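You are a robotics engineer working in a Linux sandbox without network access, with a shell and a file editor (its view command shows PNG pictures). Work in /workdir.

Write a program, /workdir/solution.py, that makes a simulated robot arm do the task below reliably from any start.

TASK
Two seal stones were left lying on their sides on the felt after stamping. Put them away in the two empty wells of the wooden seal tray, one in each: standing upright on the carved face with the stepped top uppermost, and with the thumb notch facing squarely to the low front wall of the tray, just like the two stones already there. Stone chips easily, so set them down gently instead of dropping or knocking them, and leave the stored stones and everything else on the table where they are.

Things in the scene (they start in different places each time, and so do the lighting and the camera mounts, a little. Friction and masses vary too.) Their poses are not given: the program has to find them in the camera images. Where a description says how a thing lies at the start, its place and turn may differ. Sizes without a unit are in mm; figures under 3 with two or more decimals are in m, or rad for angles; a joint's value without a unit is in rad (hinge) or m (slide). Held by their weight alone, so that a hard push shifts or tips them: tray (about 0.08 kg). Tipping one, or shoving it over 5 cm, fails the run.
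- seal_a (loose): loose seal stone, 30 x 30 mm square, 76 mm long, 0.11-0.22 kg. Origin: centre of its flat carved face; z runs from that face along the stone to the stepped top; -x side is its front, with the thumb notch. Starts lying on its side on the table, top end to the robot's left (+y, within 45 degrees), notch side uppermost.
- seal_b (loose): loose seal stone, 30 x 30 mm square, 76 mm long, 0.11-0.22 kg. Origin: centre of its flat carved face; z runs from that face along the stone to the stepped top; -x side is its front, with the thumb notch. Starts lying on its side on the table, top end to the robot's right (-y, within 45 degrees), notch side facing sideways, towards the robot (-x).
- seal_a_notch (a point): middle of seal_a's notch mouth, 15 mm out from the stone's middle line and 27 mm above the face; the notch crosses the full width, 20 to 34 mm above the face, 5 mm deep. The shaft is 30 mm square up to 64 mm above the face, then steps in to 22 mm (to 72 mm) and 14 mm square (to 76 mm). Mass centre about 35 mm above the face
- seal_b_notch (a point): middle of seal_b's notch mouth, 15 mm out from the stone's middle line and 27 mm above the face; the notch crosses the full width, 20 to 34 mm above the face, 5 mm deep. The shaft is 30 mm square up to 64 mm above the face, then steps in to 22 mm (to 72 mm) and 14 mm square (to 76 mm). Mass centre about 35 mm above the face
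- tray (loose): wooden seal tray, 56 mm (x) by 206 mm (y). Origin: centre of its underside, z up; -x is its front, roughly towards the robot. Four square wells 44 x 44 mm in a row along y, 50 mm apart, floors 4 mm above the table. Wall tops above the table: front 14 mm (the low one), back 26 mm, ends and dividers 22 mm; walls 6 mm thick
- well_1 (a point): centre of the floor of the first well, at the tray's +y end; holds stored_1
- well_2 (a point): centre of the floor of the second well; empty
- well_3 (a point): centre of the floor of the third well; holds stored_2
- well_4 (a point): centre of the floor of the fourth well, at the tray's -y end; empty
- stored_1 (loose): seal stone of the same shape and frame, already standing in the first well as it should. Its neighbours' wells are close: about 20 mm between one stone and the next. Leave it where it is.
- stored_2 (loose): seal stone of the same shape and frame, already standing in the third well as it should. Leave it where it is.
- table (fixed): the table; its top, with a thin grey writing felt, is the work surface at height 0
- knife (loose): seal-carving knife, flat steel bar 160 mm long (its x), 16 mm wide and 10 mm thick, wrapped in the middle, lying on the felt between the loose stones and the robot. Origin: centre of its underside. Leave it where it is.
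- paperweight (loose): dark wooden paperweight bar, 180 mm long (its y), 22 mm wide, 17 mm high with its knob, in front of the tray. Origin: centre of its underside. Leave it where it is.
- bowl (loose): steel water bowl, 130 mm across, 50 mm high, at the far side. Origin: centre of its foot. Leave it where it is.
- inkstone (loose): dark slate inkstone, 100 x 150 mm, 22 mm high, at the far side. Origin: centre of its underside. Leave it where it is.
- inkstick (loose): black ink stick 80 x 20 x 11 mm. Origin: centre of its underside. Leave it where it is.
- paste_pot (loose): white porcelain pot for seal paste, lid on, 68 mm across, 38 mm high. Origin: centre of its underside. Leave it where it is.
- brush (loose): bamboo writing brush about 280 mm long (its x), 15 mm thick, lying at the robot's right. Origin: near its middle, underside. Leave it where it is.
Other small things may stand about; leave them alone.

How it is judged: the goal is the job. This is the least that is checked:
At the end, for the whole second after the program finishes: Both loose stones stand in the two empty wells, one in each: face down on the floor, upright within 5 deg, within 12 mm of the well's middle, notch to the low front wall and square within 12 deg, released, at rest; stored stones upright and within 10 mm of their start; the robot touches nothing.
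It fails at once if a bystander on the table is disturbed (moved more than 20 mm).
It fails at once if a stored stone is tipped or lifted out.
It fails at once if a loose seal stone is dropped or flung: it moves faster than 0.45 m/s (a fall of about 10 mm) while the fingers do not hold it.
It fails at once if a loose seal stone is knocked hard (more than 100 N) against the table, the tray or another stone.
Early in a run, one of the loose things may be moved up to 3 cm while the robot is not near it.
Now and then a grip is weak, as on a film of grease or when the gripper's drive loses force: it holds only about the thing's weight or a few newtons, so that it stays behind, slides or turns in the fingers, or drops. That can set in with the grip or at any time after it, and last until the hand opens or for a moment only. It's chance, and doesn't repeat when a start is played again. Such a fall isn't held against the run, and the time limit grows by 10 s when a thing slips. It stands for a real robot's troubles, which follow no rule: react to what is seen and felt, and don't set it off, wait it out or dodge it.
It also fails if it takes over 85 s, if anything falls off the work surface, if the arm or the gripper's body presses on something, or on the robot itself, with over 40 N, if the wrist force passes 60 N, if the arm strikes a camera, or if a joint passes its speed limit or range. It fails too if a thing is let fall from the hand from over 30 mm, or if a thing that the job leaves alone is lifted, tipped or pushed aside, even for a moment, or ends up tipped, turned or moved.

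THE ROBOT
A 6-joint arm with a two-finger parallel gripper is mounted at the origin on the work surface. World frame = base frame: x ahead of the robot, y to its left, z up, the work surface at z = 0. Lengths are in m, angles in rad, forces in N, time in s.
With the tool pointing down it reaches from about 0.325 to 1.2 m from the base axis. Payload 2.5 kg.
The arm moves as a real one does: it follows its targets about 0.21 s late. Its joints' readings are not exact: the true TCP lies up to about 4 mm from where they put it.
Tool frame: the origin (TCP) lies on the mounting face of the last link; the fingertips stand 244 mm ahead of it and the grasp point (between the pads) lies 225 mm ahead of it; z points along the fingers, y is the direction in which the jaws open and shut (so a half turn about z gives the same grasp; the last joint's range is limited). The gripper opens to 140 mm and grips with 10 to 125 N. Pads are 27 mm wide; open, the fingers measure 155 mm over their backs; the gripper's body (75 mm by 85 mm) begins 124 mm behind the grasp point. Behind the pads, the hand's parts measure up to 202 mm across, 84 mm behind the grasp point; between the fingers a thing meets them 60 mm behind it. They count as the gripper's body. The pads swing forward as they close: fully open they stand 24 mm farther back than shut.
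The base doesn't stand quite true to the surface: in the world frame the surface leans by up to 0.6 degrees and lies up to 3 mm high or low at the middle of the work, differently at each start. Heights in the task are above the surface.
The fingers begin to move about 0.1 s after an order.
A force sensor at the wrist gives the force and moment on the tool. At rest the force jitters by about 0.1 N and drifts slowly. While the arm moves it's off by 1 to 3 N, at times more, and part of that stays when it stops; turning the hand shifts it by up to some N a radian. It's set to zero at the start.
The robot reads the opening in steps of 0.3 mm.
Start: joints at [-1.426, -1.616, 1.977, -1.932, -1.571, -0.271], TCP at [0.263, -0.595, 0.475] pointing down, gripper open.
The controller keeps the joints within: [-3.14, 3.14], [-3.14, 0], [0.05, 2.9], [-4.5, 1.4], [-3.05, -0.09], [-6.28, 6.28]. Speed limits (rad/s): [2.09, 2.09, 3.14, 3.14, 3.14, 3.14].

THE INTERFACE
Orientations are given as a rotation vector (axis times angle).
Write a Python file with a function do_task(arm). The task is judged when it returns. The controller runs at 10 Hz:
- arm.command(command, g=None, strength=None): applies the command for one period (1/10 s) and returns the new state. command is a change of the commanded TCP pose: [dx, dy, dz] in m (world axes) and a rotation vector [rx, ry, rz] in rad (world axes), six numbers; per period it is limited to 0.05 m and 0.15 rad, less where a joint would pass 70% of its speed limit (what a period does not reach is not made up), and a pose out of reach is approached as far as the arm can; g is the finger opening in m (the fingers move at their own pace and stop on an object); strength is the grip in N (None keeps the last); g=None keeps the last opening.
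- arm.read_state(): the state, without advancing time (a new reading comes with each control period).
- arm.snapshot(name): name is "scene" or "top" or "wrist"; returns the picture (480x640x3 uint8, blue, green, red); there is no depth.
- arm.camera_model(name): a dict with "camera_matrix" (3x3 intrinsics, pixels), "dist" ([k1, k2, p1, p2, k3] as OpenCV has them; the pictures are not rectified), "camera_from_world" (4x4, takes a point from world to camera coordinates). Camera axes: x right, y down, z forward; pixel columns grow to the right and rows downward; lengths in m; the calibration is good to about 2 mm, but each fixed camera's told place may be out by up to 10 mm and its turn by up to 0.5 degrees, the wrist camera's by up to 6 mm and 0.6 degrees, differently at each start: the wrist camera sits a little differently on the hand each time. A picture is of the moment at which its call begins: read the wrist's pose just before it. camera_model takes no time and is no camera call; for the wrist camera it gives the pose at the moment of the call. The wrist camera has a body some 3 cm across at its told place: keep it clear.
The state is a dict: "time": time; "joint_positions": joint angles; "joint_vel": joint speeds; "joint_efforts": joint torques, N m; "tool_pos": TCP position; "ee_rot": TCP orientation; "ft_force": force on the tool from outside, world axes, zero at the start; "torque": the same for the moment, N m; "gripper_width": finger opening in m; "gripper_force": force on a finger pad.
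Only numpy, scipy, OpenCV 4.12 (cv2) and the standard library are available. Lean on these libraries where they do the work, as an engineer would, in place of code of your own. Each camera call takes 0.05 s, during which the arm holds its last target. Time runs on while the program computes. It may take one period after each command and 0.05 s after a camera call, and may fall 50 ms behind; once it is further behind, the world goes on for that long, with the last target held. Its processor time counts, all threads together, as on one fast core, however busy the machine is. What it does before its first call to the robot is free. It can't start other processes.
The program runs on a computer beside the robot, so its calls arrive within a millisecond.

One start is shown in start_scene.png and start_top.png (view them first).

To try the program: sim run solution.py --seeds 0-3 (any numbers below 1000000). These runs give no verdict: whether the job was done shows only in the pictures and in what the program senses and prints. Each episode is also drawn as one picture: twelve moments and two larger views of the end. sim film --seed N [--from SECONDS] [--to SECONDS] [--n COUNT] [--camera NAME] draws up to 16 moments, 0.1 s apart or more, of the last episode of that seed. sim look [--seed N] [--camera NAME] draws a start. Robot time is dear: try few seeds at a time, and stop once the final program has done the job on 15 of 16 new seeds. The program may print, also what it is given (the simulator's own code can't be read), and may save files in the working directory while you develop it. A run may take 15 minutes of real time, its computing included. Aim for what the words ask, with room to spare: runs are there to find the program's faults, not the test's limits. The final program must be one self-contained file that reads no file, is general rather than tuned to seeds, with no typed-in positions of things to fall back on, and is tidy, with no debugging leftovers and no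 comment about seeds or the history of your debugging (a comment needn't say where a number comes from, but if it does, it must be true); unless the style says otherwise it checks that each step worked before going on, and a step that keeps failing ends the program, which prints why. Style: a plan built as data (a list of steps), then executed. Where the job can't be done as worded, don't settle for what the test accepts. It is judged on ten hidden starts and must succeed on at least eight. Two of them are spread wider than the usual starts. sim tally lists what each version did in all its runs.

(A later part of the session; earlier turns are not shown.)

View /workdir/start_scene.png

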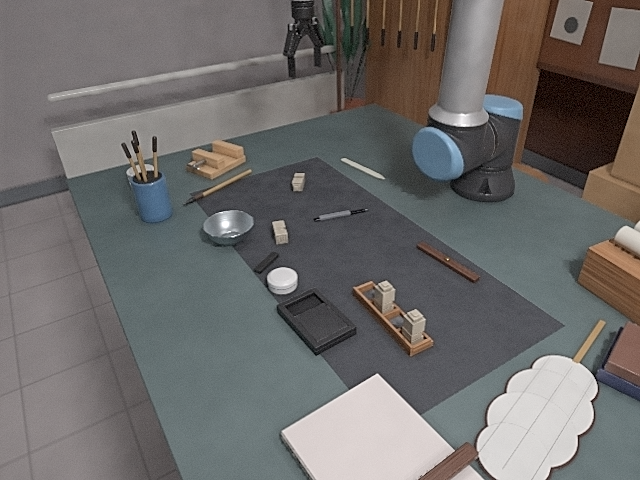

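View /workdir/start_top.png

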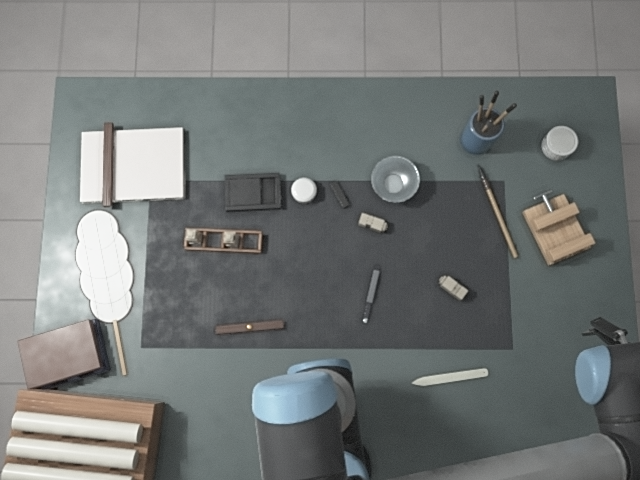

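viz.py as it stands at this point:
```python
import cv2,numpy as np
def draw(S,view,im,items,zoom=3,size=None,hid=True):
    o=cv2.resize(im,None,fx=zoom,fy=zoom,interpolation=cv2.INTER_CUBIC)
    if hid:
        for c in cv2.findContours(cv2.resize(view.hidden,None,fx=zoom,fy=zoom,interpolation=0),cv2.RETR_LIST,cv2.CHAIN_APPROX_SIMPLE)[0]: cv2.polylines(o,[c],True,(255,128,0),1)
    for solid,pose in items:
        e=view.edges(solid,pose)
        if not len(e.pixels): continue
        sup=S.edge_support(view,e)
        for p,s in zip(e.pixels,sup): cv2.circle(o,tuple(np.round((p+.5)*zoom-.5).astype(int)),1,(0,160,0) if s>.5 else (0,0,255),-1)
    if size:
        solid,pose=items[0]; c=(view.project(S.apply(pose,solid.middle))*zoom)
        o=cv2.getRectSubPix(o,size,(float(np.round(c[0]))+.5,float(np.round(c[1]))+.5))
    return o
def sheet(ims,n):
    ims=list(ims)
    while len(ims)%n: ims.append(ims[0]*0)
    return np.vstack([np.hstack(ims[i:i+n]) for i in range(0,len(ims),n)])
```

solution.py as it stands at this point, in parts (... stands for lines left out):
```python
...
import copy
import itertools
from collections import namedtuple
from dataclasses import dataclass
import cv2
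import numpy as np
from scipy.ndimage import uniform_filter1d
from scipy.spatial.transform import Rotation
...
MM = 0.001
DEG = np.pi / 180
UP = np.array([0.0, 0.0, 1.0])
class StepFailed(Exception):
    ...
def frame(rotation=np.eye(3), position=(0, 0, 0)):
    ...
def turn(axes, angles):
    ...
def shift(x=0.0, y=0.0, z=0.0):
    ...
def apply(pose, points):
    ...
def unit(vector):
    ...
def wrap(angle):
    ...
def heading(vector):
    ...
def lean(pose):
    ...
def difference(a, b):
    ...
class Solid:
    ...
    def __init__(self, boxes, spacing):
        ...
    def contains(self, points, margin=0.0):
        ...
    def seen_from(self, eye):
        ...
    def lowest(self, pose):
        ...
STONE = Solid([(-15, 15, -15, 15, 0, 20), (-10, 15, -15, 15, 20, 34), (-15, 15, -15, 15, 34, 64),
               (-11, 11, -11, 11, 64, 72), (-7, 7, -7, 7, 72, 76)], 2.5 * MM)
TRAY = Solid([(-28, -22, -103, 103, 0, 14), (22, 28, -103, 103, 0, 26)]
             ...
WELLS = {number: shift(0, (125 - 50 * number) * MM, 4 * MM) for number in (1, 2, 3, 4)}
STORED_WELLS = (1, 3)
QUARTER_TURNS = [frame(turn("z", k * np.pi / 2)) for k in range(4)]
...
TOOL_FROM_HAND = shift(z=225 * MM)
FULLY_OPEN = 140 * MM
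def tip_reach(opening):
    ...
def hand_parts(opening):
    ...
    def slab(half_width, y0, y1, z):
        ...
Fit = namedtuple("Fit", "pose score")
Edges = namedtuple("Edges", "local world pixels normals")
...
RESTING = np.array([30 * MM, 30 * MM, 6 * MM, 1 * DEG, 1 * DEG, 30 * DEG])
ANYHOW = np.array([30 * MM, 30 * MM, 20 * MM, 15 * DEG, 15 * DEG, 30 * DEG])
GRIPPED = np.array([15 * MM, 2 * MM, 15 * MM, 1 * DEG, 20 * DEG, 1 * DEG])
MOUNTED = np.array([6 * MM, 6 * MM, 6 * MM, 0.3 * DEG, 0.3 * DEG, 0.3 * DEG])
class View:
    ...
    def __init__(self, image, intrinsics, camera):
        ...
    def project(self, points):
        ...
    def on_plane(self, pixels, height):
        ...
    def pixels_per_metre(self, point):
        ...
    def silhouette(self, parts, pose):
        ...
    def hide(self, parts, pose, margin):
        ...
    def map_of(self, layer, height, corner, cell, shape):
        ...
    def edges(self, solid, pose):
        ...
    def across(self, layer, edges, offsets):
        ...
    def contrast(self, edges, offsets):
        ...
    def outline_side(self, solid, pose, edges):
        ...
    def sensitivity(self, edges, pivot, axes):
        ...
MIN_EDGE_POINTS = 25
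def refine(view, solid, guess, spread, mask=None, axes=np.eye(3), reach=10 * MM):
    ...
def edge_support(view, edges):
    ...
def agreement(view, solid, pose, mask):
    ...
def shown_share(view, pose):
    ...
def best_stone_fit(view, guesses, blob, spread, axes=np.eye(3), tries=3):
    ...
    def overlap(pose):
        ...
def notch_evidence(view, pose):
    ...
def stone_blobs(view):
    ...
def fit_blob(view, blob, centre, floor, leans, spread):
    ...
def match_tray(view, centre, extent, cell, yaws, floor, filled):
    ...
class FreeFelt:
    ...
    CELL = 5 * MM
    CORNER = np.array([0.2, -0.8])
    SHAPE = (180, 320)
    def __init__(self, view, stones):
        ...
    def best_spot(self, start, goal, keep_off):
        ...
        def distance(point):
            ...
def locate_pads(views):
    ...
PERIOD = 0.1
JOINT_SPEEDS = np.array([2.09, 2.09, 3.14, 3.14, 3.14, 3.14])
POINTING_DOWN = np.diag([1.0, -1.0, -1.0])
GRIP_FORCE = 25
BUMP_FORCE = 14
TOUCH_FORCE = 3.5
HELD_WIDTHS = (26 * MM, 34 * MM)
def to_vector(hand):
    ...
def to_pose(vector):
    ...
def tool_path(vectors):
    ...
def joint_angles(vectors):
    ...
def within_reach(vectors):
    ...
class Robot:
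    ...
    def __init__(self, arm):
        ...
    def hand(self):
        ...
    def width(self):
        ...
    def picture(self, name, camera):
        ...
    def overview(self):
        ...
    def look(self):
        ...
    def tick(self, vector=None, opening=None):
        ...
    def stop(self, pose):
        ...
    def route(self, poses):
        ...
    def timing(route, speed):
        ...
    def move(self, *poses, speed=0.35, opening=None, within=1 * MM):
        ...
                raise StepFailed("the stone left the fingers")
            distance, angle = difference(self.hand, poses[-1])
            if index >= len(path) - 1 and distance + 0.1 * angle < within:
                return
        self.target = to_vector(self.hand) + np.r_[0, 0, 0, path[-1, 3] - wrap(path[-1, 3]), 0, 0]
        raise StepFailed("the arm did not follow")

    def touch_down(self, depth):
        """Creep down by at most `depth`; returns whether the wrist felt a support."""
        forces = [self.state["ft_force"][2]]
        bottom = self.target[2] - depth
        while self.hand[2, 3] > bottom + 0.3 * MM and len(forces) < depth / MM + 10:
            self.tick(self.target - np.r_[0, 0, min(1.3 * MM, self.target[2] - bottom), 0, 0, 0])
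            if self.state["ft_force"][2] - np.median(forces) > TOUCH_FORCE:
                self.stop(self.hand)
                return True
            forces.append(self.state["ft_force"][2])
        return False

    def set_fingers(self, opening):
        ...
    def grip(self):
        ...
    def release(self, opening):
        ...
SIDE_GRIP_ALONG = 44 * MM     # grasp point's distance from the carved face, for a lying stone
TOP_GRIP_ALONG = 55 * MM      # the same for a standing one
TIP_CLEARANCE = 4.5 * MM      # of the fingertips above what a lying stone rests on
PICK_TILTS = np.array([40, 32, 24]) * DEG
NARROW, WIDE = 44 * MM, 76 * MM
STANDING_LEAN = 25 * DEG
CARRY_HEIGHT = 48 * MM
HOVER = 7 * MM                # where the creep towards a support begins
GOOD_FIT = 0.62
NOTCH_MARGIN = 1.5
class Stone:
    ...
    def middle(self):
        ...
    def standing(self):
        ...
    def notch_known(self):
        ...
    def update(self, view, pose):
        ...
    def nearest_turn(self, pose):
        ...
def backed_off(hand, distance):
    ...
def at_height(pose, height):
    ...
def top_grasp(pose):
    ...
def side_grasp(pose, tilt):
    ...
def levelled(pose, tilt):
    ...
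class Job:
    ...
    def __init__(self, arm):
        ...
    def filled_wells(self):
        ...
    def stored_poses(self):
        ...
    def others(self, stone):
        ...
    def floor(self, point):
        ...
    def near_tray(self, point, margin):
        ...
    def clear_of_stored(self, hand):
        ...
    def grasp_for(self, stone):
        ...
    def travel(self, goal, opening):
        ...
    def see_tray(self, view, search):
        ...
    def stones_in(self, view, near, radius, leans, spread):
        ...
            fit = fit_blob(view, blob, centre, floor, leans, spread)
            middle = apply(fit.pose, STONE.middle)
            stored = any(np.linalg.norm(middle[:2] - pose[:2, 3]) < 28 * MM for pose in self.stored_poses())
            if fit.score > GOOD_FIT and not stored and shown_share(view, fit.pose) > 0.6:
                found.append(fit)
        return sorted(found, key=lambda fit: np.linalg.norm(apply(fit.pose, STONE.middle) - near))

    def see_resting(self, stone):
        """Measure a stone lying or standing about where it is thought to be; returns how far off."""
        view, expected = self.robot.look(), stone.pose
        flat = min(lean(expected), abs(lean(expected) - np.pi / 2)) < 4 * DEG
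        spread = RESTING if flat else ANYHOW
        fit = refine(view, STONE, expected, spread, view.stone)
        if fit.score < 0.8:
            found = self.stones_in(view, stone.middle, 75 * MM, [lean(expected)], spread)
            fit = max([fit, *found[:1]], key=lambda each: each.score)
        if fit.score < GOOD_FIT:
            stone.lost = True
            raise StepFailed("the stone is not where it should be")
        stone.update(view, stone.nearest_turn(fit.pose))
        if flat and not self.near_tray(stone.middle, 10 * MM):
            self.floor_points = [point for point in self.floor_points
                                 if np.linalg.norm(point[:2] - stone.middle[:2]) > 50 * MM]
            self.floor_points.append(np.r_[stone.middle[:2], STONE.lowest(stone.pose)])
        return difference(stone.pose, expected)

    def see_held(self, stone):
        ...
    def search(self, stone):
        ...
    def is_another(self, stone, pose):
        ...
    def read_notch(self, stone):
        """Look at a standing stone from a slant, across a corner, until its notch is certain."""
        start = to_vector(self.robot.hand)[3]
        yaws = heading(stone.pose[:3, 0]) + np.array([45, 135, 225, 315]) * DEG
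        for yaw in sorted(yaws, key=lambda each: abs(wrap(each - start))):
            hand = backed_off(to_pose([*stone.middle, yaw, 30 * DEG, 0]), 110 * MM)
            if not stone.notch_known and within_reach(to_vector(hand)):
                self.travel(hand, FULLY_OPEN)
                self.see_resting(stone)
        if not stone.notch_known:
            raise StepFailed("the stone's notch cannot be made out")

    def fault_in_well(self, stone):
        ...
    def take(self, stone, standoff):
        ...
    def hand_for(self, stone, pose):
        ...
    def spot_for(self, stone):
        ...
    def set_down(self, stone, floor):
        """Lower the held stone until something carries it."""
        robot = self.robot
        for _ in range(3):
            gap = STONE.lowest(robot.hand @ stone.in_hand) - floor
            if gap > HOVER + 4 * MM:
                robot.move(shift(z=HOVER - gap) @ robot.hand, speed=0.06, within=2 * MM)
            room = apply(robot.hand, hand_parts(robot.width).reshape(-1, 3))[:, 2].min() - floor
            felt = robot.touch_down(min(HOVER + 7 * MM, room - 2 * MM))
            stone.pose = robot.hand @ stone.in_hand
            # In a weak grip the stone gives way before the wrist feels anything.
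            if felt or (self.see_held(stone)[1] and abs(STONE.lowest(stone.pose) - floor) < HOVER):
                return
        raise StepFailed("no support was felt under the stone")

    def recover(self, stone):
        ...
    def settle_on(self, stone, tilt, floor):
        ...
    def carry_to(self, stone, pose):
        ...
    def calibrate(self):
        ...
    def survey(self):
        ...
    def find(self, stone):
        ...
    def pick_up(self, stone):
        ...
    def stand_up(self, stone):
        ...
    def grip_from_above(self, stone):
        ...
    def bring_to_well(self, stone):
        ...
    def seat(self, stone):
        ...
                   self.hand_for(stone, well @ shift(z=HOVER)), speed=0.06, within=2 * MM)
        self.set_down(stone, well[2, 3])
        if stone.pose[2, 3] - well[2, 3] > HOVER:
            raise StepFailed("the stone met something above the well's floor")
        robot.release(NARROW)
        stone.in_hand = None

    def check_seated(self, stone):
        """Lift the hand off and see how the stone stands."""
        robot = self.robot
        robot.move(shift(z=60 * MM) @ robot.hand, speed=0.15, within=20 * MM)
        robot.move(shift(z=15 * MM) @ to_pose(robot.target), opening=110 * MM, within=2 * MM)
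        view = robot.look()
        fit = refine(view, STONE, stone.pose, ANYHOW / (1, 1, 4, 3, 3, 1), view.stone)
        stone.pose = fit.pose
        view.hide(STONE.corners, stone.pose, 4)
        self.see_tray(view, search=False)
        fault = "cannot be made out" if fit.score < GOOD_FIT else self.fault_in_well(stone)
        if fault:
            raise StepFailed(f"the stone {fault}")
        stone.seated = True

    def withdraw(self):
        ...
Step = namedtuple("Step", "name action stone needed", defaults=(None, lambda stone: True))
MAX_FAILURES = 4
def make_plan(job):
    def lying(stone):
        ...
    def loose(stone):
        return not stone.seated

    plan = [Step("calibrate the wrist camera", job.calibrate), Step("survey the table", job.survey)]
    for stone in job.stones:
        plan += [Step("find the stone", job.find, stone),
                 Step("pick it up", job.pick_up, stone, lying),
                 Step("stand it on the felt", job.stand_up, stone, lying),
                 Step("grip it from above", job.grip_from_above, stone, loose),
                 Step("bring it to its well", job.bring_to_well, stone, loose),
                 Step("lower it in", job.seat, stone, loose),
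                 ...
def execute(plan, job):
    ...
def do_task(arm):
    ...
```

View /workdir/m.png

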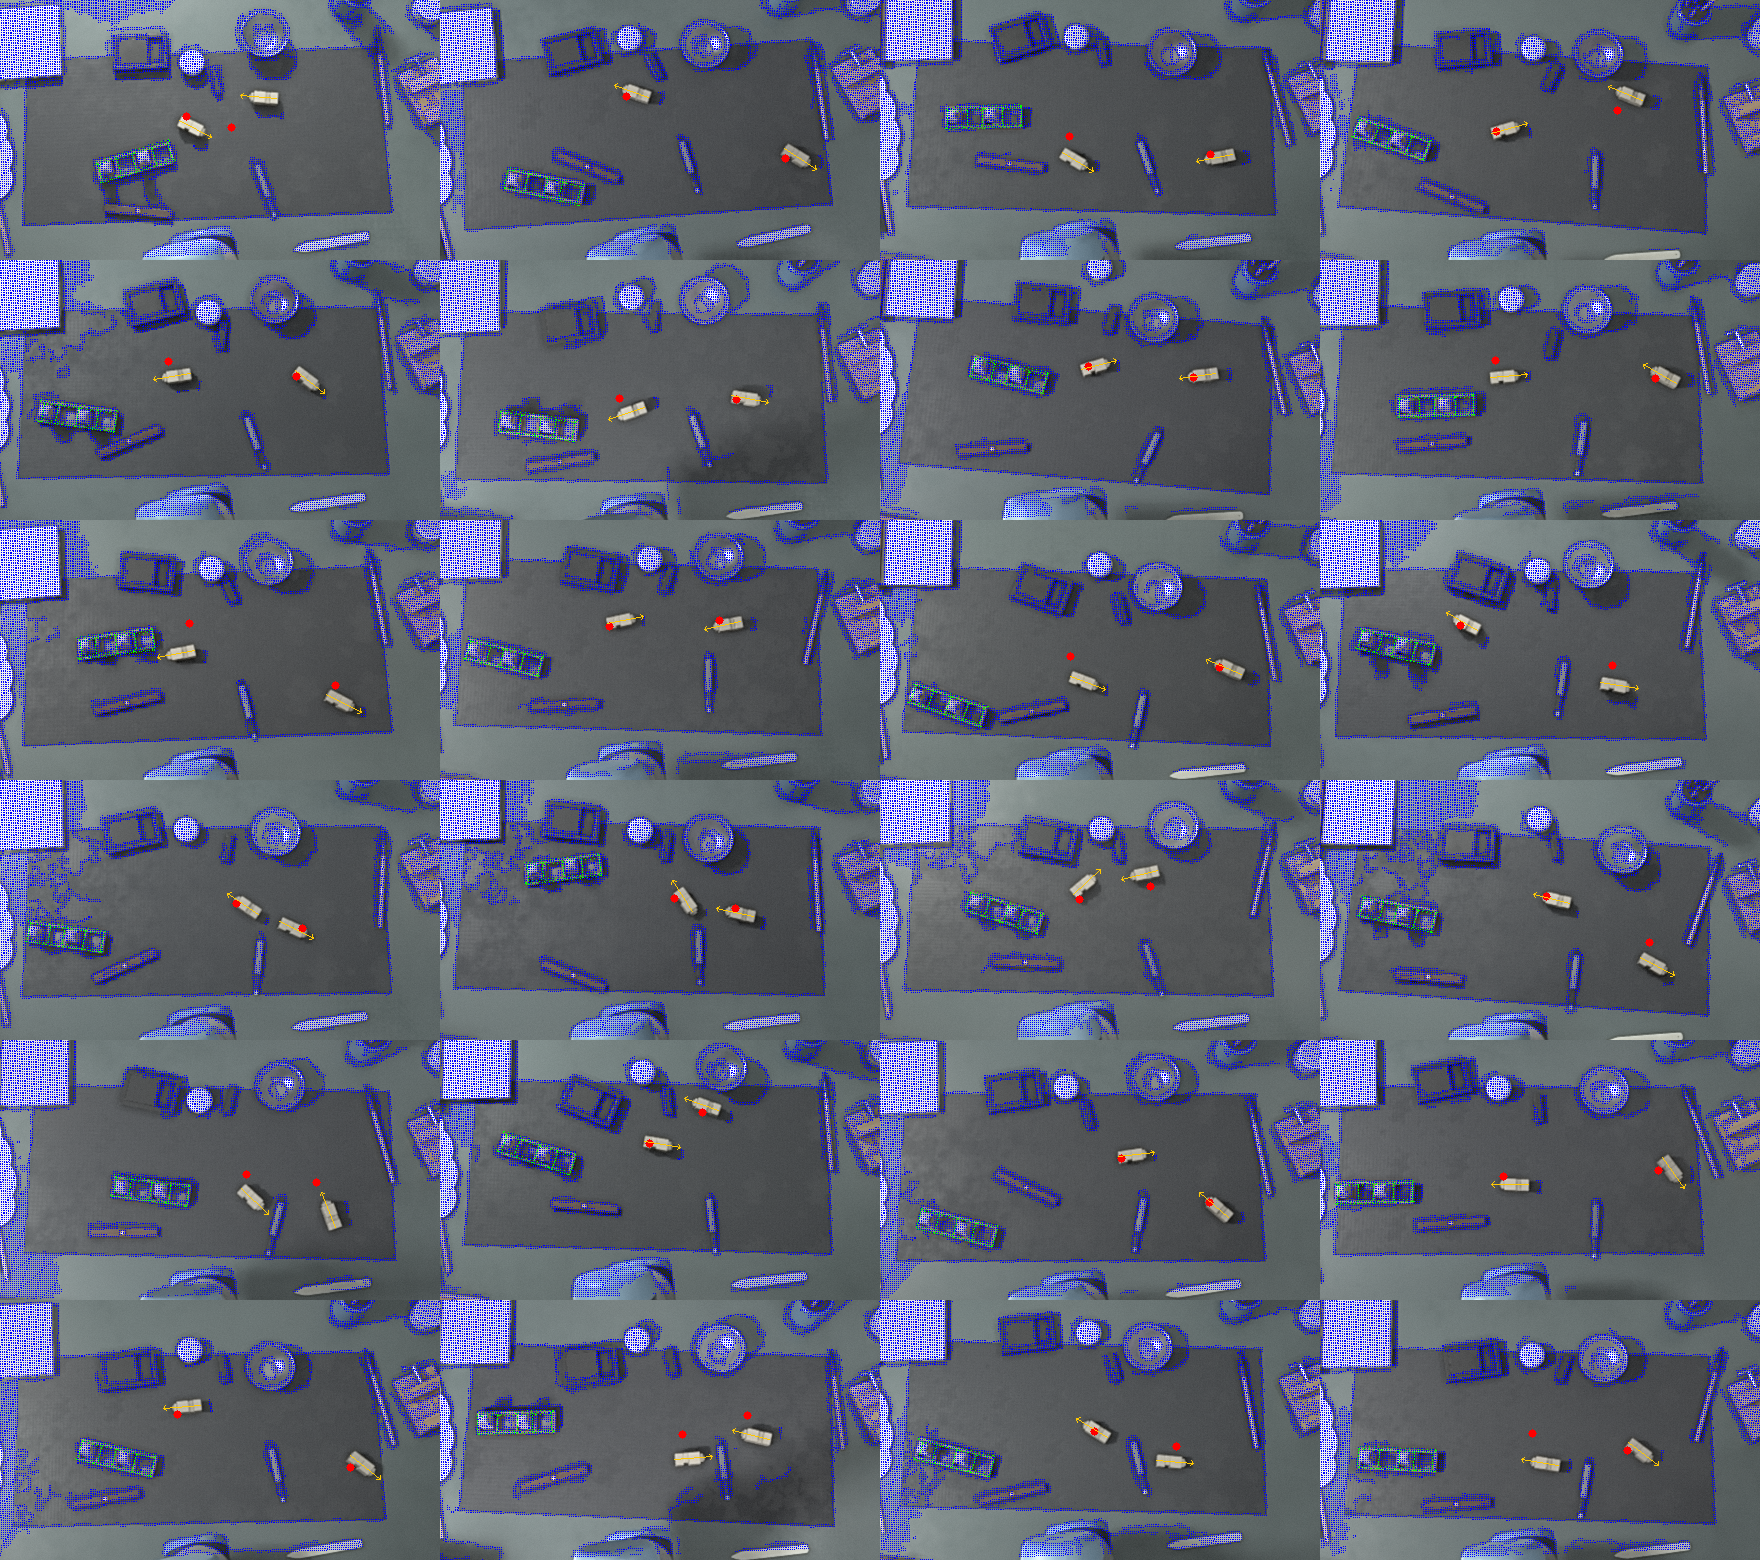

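```bash
cd /workdir; cat > hooks.py <<'E'

# ===== development harness =====
import pickle,time as _time,traceback,os
np.set_printoptions(precision=1,suppress=True,linewidth=200)
REC={'ticks':[],'views':[],'log':[]}
_init=View.__init__
def _vi(self,image,K,cam):
    _init(self,image,K,cam); self.rec={'im':image,'K':K,'cam':cam,'fits':[],'t':CUR['job'].robot.state['time'],'step':CUR['step'],'hand':CUR['job'].robot.hand,'w':CUR['job'].robot.width}; REC['views'].append(self.rec)
View.__init__=_vi
CUR={'step':''}
def L(*a): REC['log'].append(f"{CUR['job'].robot.state['time']:5.1f} "+' '.join(str(x) for x in a))
_refine=refine
def refine(view,solid,guess,*a,**k):
    f=_refine(view,solid,guess,*a,**k); view.rec['fits'].append(('S' if solid is STONE else 'T' if solid is TRAY else 'P',f.pose,f.score,guess)); return f
def _best(k):
    return max([f[2] for f in REC['views'][-1]['fits'] if f[0]==k] or [0])
def _eul(P): return Rotation.from_matrix(P[:3,:3]).as_euler('ZYX')/DEG
def _wrap(cls,name,after):
    o=getattr(cls,name)
    def w(self,*a,**k):
        r=o(self,*a,**k); after(self,r,*a,**k); return r
    setattr(cls,name,w)
_wrap(Job,'see_resting',lambda s,r,st:L('  rest',st.middle/MM,'lean %.1f low %.1f sc %.2f d %.1f a %.1f'%(lean(st.pose)/DEG,STONE.lowest(st.pose)/MM,_best('S'),r[0]/MM,r[1]/DEG),st.notch_votes))
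_wrap(Job,'see_held',lambda s,r,st:L('  held',apply(st.in_hand,STONE.middle)/MM,'pitch %.1f lean %.1f low %.1f sc %.2f'%(np.arctan2(st.in_hand[0,2],-st.in_hand[2,2])/DEG,lean(st.pose)/DEG,STONE.lowest(st.pose)/MM,_best('S')),'SLIP' if r[1] else '',st.notch_votes))
_wrap(Job,'see_tray',lambda s,r,v,search:L('  tray',s.tray[:3,3]/MM,_eul(s.tray),'sc %.2f'%_best('T'),r))
_wrap(Robot,'touch_down',lambda s,r,d:L('  touch',r,'z %.1f'%(s.hand[2,3]/MM),'F',np.array([t['ft_force'][2] for t in REC['ticks'][-6:]]),'low',[round(STONE.lowest(s.hand@st.in_hand)/MM,1) for st in CUR['job'].stones if st.in_hand is not None]))
def _seated(s,r,st):
    P=np.linalg.inv(s.tray@WELLS[st.well])@st.pose; L('  SEATED',P[:3,3]/MM,_eul(P),'sc %.2f'%_best('S'))
_wrap(Job,'check_seated',_seated)
_wrap(Job,'calibrate',lambda s,r:L('  mount',s.robot.mount[:3,3]/MM,'sc %.2f'%_best('P')))
_wrap(Job,'survey',lambda s,r:L('  survey',s.tray[:2,3]/MM,round(heading(s.tray[:3,0])/DEG),[(st.middle[:2]/MM,round(heading(st.pose[:3,2])/DEG)) for st in s.stones]))
_wrap(Robot,'tick',lambda s,r,*a,**k:REC['ticks'].append(dict(s.state,target=s.target,step=CUR['step'],holding=s.holding)))
def _named(n):
    o=getattr(Job,n)
    def w(self,*a):
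        CUR['step']=n;L(n)
        try: return o(self,*a)
        except StepFailed as e: L('  FAILED',e); raise
    setattr(Job,n,w)
for n in 'calibrate survey find pick_up stand_up grip_from_above bring_to_well seat check_seated withdraw recover search'.split(): _named(n)
#FAULT
def do_task(arm):
    job=Job(arm);CUR['job']=job
    try: execute(make_plan(job),job)
    except Exception: traceback.print_exc(); print(traceback.format_exc())
    finally:
        tag='%d'%(abs(job.robot.lenses['top'][0][0,2])*1e4%1e5)+'_%d'%(_time.time()%1e5)
        print('tag',tag)
        open(f'd/{tag}.txt','w').write('\n'.join(REC['log'])+'\n')
        pickle.dump(REC,open(f'd/{tag}.pkl','wb'))
E
cat > run.sh <<'E'
#!/bin/bash
cd /workdir; cat solution.py hooks.py > dev.py; sim run dev.py --seeds $1 | tee last.txt
if [ -n "$2" ]; then for t in $(grep -o 'tag .*' last.txt | cut -d' ' -f2); do echo == $t; cat d/$t.txt; done; fi
E
chmod +x run.sh; cat > show.py <<'E'
import sys,pickle,solution as S
from solution import *
from viz import *
R=pickle.load(open(f'd/{sys.argv[1]}.pkl','rb'));t0,t1=(float(sys.argv[2]),float(sys.argv[3])) if len(sys.argv)>2 else (1,999)
out=[]
for r in R['views']:
    if not t0<=r['t']<=t1: continue
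    v=View(r['im'],r['K'],r['cam']);v.hide(hand_parts(r['w']),r['hand'],2)
    it=[];sc=''
    for k,so in (('S',STONE),('T',TRAY)):
        f=[f for f in r['fits'] if f[0]==k]
        if f: f=max(f,key=lambda f:f[2]);it.append((so,f[1]));sc+=' %s%.2f'%(k,f[2])
    if len(it)!=1 or len(sys.argv)>4: o=cv2.resize(draw(S,v,r['im'],it,2)[:760,160:1120],(480,380),interpolation=cv2.INTER_AREA)
    else: o=draw(S,v,r['im'],it,2,(480,380))
    cv2.putText(o,'%.1f %s%s'%(r['t'],r['step'],sc),(4,16),0,.55,(0,255,255),2);out.append(o)
cv2.imwrite('m.png',sheet(out,4))
E
./run.sh 1 v
```

```text
seed 1: ran (60.78 s, 1.93 s of it while the program computed)
  peaks (forces smoothed over 0.04 s; joint_speed as a share of its limit): {'wrist_N': 35.13, 'joint_speed': 0.55}
  printed:
    14.0 s, well 2: grip it from above: the stone slipped as it was lifted
    40.2 s, well 4: grip it from above: the stone is not where it should be
    43.3 s, well 4: find the stone: the stone is not where it should be
    46.3 s, well 4: find the stone: the stone is not where it should be
    51.3 s, well 4: grip it from above: the stone is not where it should be
    56.3 s, well 4: find the stone: the stone is not where it should be
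    59.0 s, well 4: find the stone: the stone is not where it should be
    Stopped: 'well 4: find the stone' keeps failing: the stone is not where it should be
    tag 20021_22141
seed 1 drawn, picture: /workdir/pics/film_2_1.png
1 run
== 20021_22141
  0.0 calibrate
  0.0   mount [  68.9    7.1 -202. ] sc 0.57
  0.0 survey
  0.0   survey [450. 226.] 15 [(array([538. ,  71.1]), -121), (array([ 611.9, -124.8]), 83)]
  0.0 find
  3.0   rest [545.2  55.9   8.4] lean 89.6 low -6.9 sc 0.70 d 16.5 a 89.6 [ 2.   0.  -0.4  0.2]
  3.7   rest [544.6  55.6   9.2] lean 89.7 low -6.1 sc 0.68 d 1.2 a 0.4 [ 4.   0.  -1.1 -0.1]
  3.7 pick_up
  4.5   rest [544.8  55.8   9. ] lean 89.7 low -6.4 sc 0.68 d 0.3 a 0.5 [ 6.   0.  -2.4 -0.9]
  6.8   held [-3.7 -0.1 14.6] pitch -49.9 lean 89.9 low 13.4 sc 0.61  [ 6.   0.  -4.3 -4.5]
  6.8 stand_up
  9.0   held [-3.7  0.1 13.5] pitch -49.7 lean 0.3 low 4.4 sc 0.84  [ 7.   0.  -5.3 -8.5]
 10.0   touch True z 38.7 F [-2.9 -2.6 -2.4 -2.2  8.3 24.4] low [np.float64(-5.3)]
 10.4 grip_from_above
 11.7   rest [572.   88.3  30. ] lean 0.9 low -8.4 sc 0.84 d 3.9 a 1.1 [ 7.   0.  -5.3 -8.5]
 14.0   held [ 0.3 -0.  24.3] pitch 2.4 lean 3.2 low 4.6 sc 0.78 SLIP [ 7.   0.  -5.3 -8.5]
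 14.0   FAILED the stone slipped as it was lifted
 14.0 recover
 14.0   held [ 0.1 -0.  24.9] pitch 2.3 lean 3.1 low 4.4 sc 0.76  [ 7.   0.  -5.3 -8.5]
 14.7   held [ 0.1 -0.1 24.9] pitch 2.3 lean 0.2 low 3.9 sc 0.78  [ 7.   0.  -5.3 -8.5]
 16.6   touch True z 47.8 F [-1.8 -1.8 -1.7 -1.2  2.9  3.8] low [np.float64(-15.2)]
 17.4 find
 18.0   rest [571.6  87.7  27.3] lean 0.8 low -11.0 sc 0.88 d 4.5 a 0.8 [ 7.   0.  -5.3 -8.5]
 18.0 grip_from_above
 18.9   rest [572.   88.1  28.8] lean 1.0 low -9.5 sc 0.86 d 1.6 a 0.3 [ 7.   0.  -5.3 -8.5]
 21.1   held [ 0.9 -0.  21.3] pitch 2.5 lean 3.3 low 6.6 sc 0.77  [ 7.   0.  -5.3 -8.5]
 21.1 bring_to_well
 22.5   held [ 1.2 -0.3 12.8] pitch 0.3 lean 2.2 low 46.2 sc 0.80 SLIP [ 7.   0.  -5.3 -8.5]
 22.5   tray [455.4 209.3  -3.9] [12.7  0.2  0. ] sc 0.66 True
 24.7 seat
 24.7   held [ 1.2 -0.4 12.6] pitch -0.2 lean 0.5 low 38.0 sc 0.87  [ 7.   0.  -5.3 -8.5]
 24.7   tray [455.5 208.8  -3.7] [12.5  0.2  0. ] sc 0.65 True
 26.6   touch True z 51.2 F [-1.7 -2.  -2.  -2.1 14.8 26.7] low [np.float64(0.5)]
 26.8 check_seated
 27.9   tray [455.4 208.6  -3.1] [12.7  0.3  0.1] sc 0.80 True
 27.9   SEATED [ 1.5 -5.9 -0.5] [-0.4  0.  -5. ] sc 0.64
 27.9 find
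 30.8   rest [ 610.7 -165.7    8. ] lean 90.2 low -7.2 sc 0.85 d 41.4 a 0.8 [8. 2. 0. 2.]
 30.8 pick_up
 31.9   rest [ 610.5 -164.7    8.8] lean 90.4 low -6.5 sc 0.86 d 1.4 a 0.4 [16.  4.  0.  4.]
 34.1   held [-3.9 -0.4 15.5] pitch -52.6 lean 92.6 low 11.4 sc 0.79  [17.2  4.   0.   3.6]
 34.1 stand_up
 36.3   held [-3.5 -0.2 15. ] pitch -50.4 lean 2.1 low 3.1 sc 0.74  [21.5  4.   0.   3.9]
 37.3   touch True z 39.0 F [-3.4 -2.7 -2.4 -3.  21.5 35.7] low [np.float64(-6.0)]
 38.2 grip_from_above
 40.2   FAILED the stone is not where it should be
 40.2 recover
 40.8 find
 40.8 search
 43.3   FAILED the stone is not where it should be
 43.3 recover
 43.7 find
 43.7 search
 46.3   FAILED the stone is not where it should be
 46.3 recover
 46.7 find
 46.7 search
 49.0   rest [ 600.1 -267.1   28. ] lean 1.8 low -10.5 sc 0.62 d 5.9 a 9.5 [ 3.7  0.7 -0.8 -0.5]
 50.5   rest [ 596.1 -270.8   29.4] lean 1.5 low -9.0 sc 0.62 d 5.6 a 0.7 [ 3.7  0.7 -0.8 -0.5]
 50.5 grip_from_above
 51.3   FAILED the stone is not where it should be
 51.3 recover
 51.9 find
 51.9 search
 54.4   rest [ 597.4 -273.3   29.9] lean 0.8 low -8.4 sc 0.75 d 10.8 a 11.8 [ 0.7  0.  -2.1 -1.4]
 56.3   FAILED the stone is not where it should be
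 56.3 recover
 56.8 find
 56.8 search
 59.0   FAILED the stone is not where it should be
 59.0 recover
```

```bash
cd /workdir; python3 show.py 20021_22141 1 47
```

View /workdir/m.png

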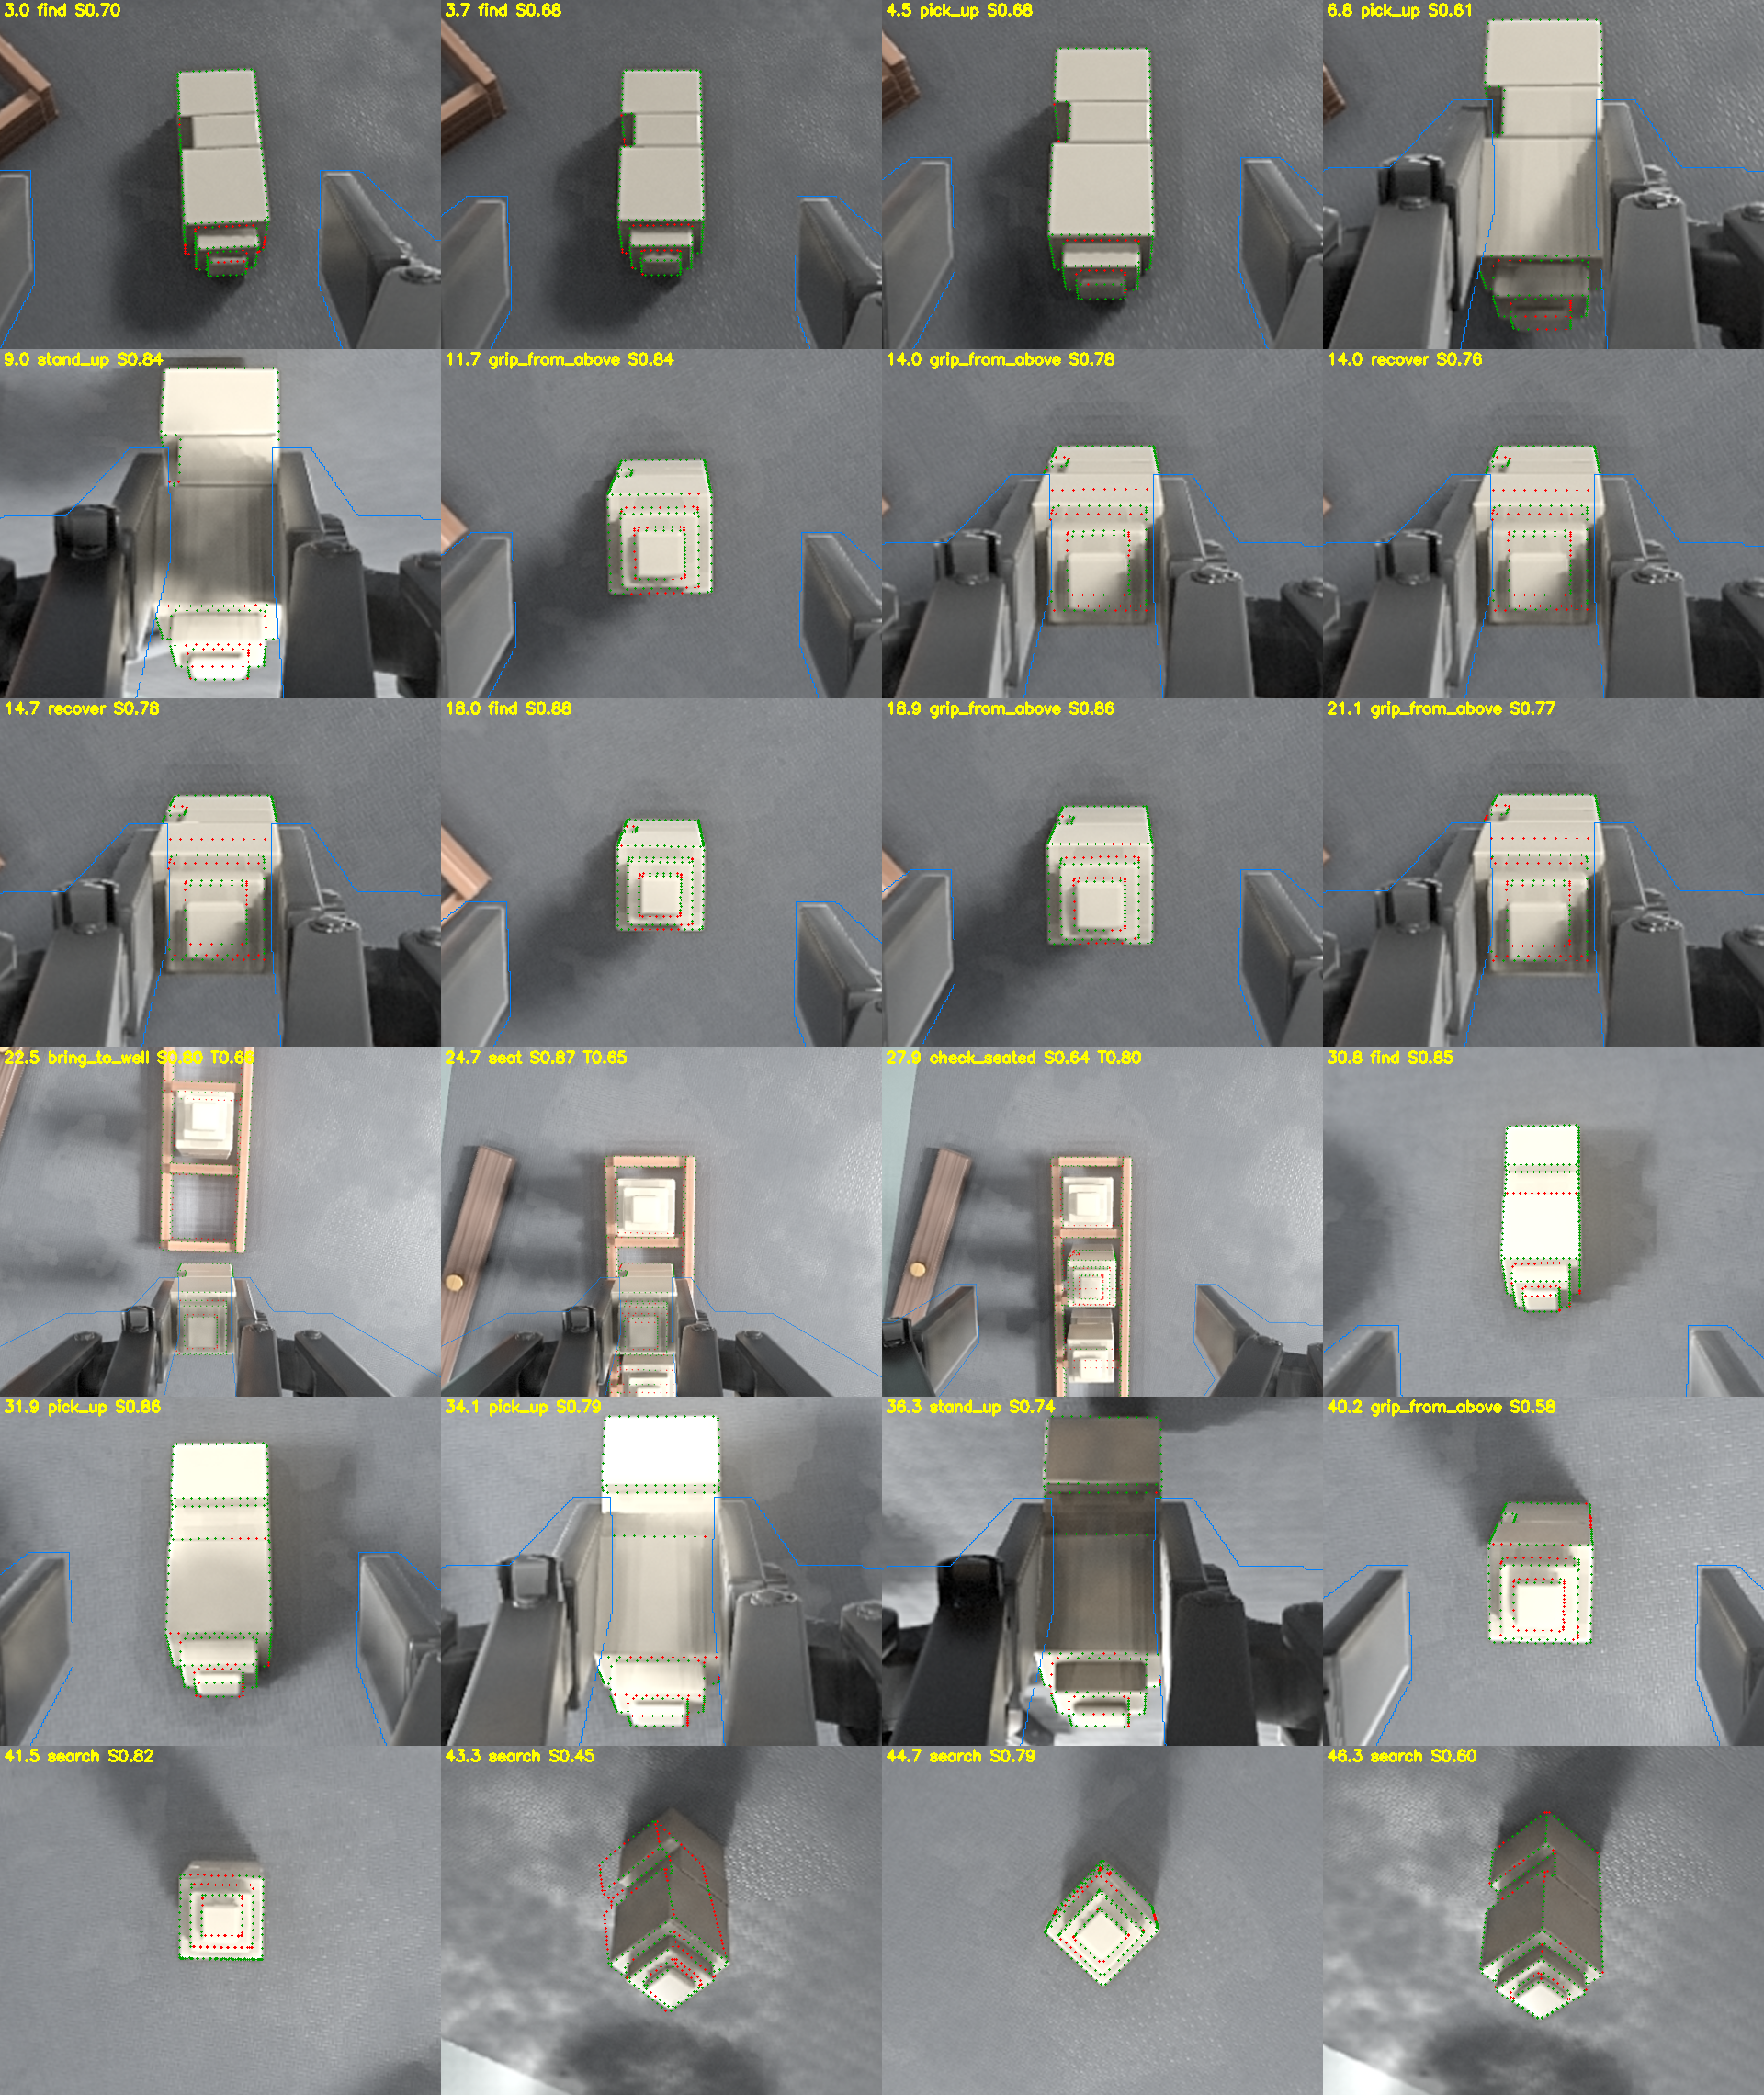

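```bash
cd /workdir; cat > t3.py <<'E'
import sys,pickle,solution as S
from solution import *
from viz import *
R=pickle.load(open(f'd/20021_22141.pkl','rb'))
out=[]
for r in R['views']:
    if min(abs(r['t']-t) for t in (4.5,6.8,9,14,27.9,36.3,43.3,40.2))>.06 or r['step']=='recover': continue
    im=r['im'][130:390,190:410]
    lab=cv2.GaussianBlur(cv2.cvtColor(im.astype(np.float32)/255,cv2.COLOR_BGR2LAB),(0,0),.8)
    cm=lambda x: cv2.applyColorMap(np.clip(x,0,255).astype(np.uint8),cv2.COLORMAP_TURBO)
    out.append(np.vstack([im,cm((lab[...,2]+4)*16),cm((lab[...,1]+4)*16),cm(lab[...,2]/(lab[...,0]+16)*1200+64)]))
cv2.imwrite('m.png',np.hstack(out))
for t in R['ticks']:
    if 9<t['time']<11 or 12.5<t['time']<14 or 26<t['time']<27.3: print(round(t['time'],2),np.round(t['ft_force'],1),round(t['gripper_width']*1e3,1),round(t['gripper_force'],1),round(t['tool_pos'][2]*1e3,2),round(t['target'][2]*1e3,2))
E
python3 t3.py
```

View /workdir/m.png

```text
9.11 [-0.2  2.1 -2.7] 29.2 25.9 193.1 46.85
9.21 [-0.2  2.2 -2.3] 29.2 25.9 192.49 45.55
9.31 [-0.1  2.5 -2.9] 29.2 25.9 191.52 44.25
9.41 [-0.4  2.6 -3. ] 29.2 25.9 190.37 42.95
9.51 [-0.2  2.2 -2.9] 29.2 25.9 189.08 41.65
9.61 [-0.3  2.5 -2.6] 29.2 25.9 187.8 40.35
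9.71 [ 0.1  2.5 -2.4] 29.2 25.9 186.51 39.05
9.81 [-0.1  2.  -2.2] 29.2 25.9 185.21 37.75
9.91 [-1.   4.3  8.3] 29.2 26.7 183.97 36.45
10.01 [-4.1  6.2 24.4] 29.2 27.7 183.62 39.05
10.11 [-3.   3.  12.5] 29.2 26.8 183.78 39.05
10.21 [-0.1  2.2 -0.8] 51.5 0.0 183.63 39.05
10.31 [ 0.   2.1 -1. ] 74.9 0.0 183.83 39.05
10.41 [-0.1  2.2 -1. ] 76.1 0.0 183.93 39.05
10.51 [ 0.5  2.3 -1.7] 76.1 0.0 184.28 42.04
10.61 [ 1.   2.9 -2.8] 76.1 0.0 188.46 48.02
10.71 [ 0.3  2.7 -1.2] 76.1 0.0 199.7 56.99
10.81 [-0.6  4.  -1.9] 76.1 0.0 218.34 65.96
10.91 [0.6 3.5 0.2] 76.1 0.0 240.51 74.93
12.56 [0.1 2.1 0.6] 44.0 0.0 282.1 48.95
12.66 [-0.4  2.1  0.7] 44.0 0.0 278.14 46.95
12.76 [-0.8  1.9  0.6] 44.0 0.0 274.95 46.95
12.86 [-0.3  2.1 -0.2] 44.0 0.0 273.21 46.95
12.96 [-0.1  2.2  0.2] 44.0 0.0 272.43 46.95
13.06 [-0.3  2.   0.1] 44.0 0.0 272.13 46.95
13.16 [-0.2  1.8 -0.5] 29.2 25.3 272.19 46.95
13.26 [-1.1  2.   3.7] 29.2 25.7 272.14 46.95
13.36 [-0.2  2.  -1.9] 29.2 25.2 272.21 50.62
13.46 [-0.3  1.7 -2. ] 29.2 25.2 273.5 57.95
13.56 [-0.3  1.8 -1.6] 29.2 25.2 277.57 65.29
13.66 [ 0.5  1.9 -1.6] 29.2 25.2 283.35 68.95
13.76 [ 0.2  2.1 -1.2] 29.2 25.2 288.6 68.95
13.86 [ 0.   2.3 -2.3] 29.2 25.2 291.64 68.95
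13.96 [-0.5  2.5 -1.9] 29.2 25.2 292.94 68.95
26.06 [-0.   1.8 -1.7] 29.2 25.2 281.38 54.04
26.16 [-1.1  1.7 -2. ] 29.2 25.2 280.18 52.74
26.26 [-0.6  1.9 -2. ] 29.2 25.2 278.91 51.44
26.36 [-0.8  2.  -2.1] 29.2 25.2 277.61 50.14
26.46 [-5.3  2.9 14.8] 29.2 27.1 276.34 48.84
26.56 [-8.   0.7 26.7] 29.2 27.9 276.16 51.36
26.66 [0.8 2.3 6.9] 29.2 26.0 276.31 51.36
26.76 [-1.1  1.8  0. ] 43.8 0.0 276.0 51.36
26.86 [-1.1  1.9 -0.3] 44.0 0.0 276.42 58.82
26.96 [-1.4  2.2 -0.4] 44.0 0.0 279.72 73.73
27.06 [-1.4  3.1 -0.3] 44.0 0.0 288.02 88.65
27.16 [-0.4  2.1  0.2] 44.0 0.0 300.09 103.57
27.26 [-1.1  1.8  1.2] 44.0 0.0 313.57 111.03
```

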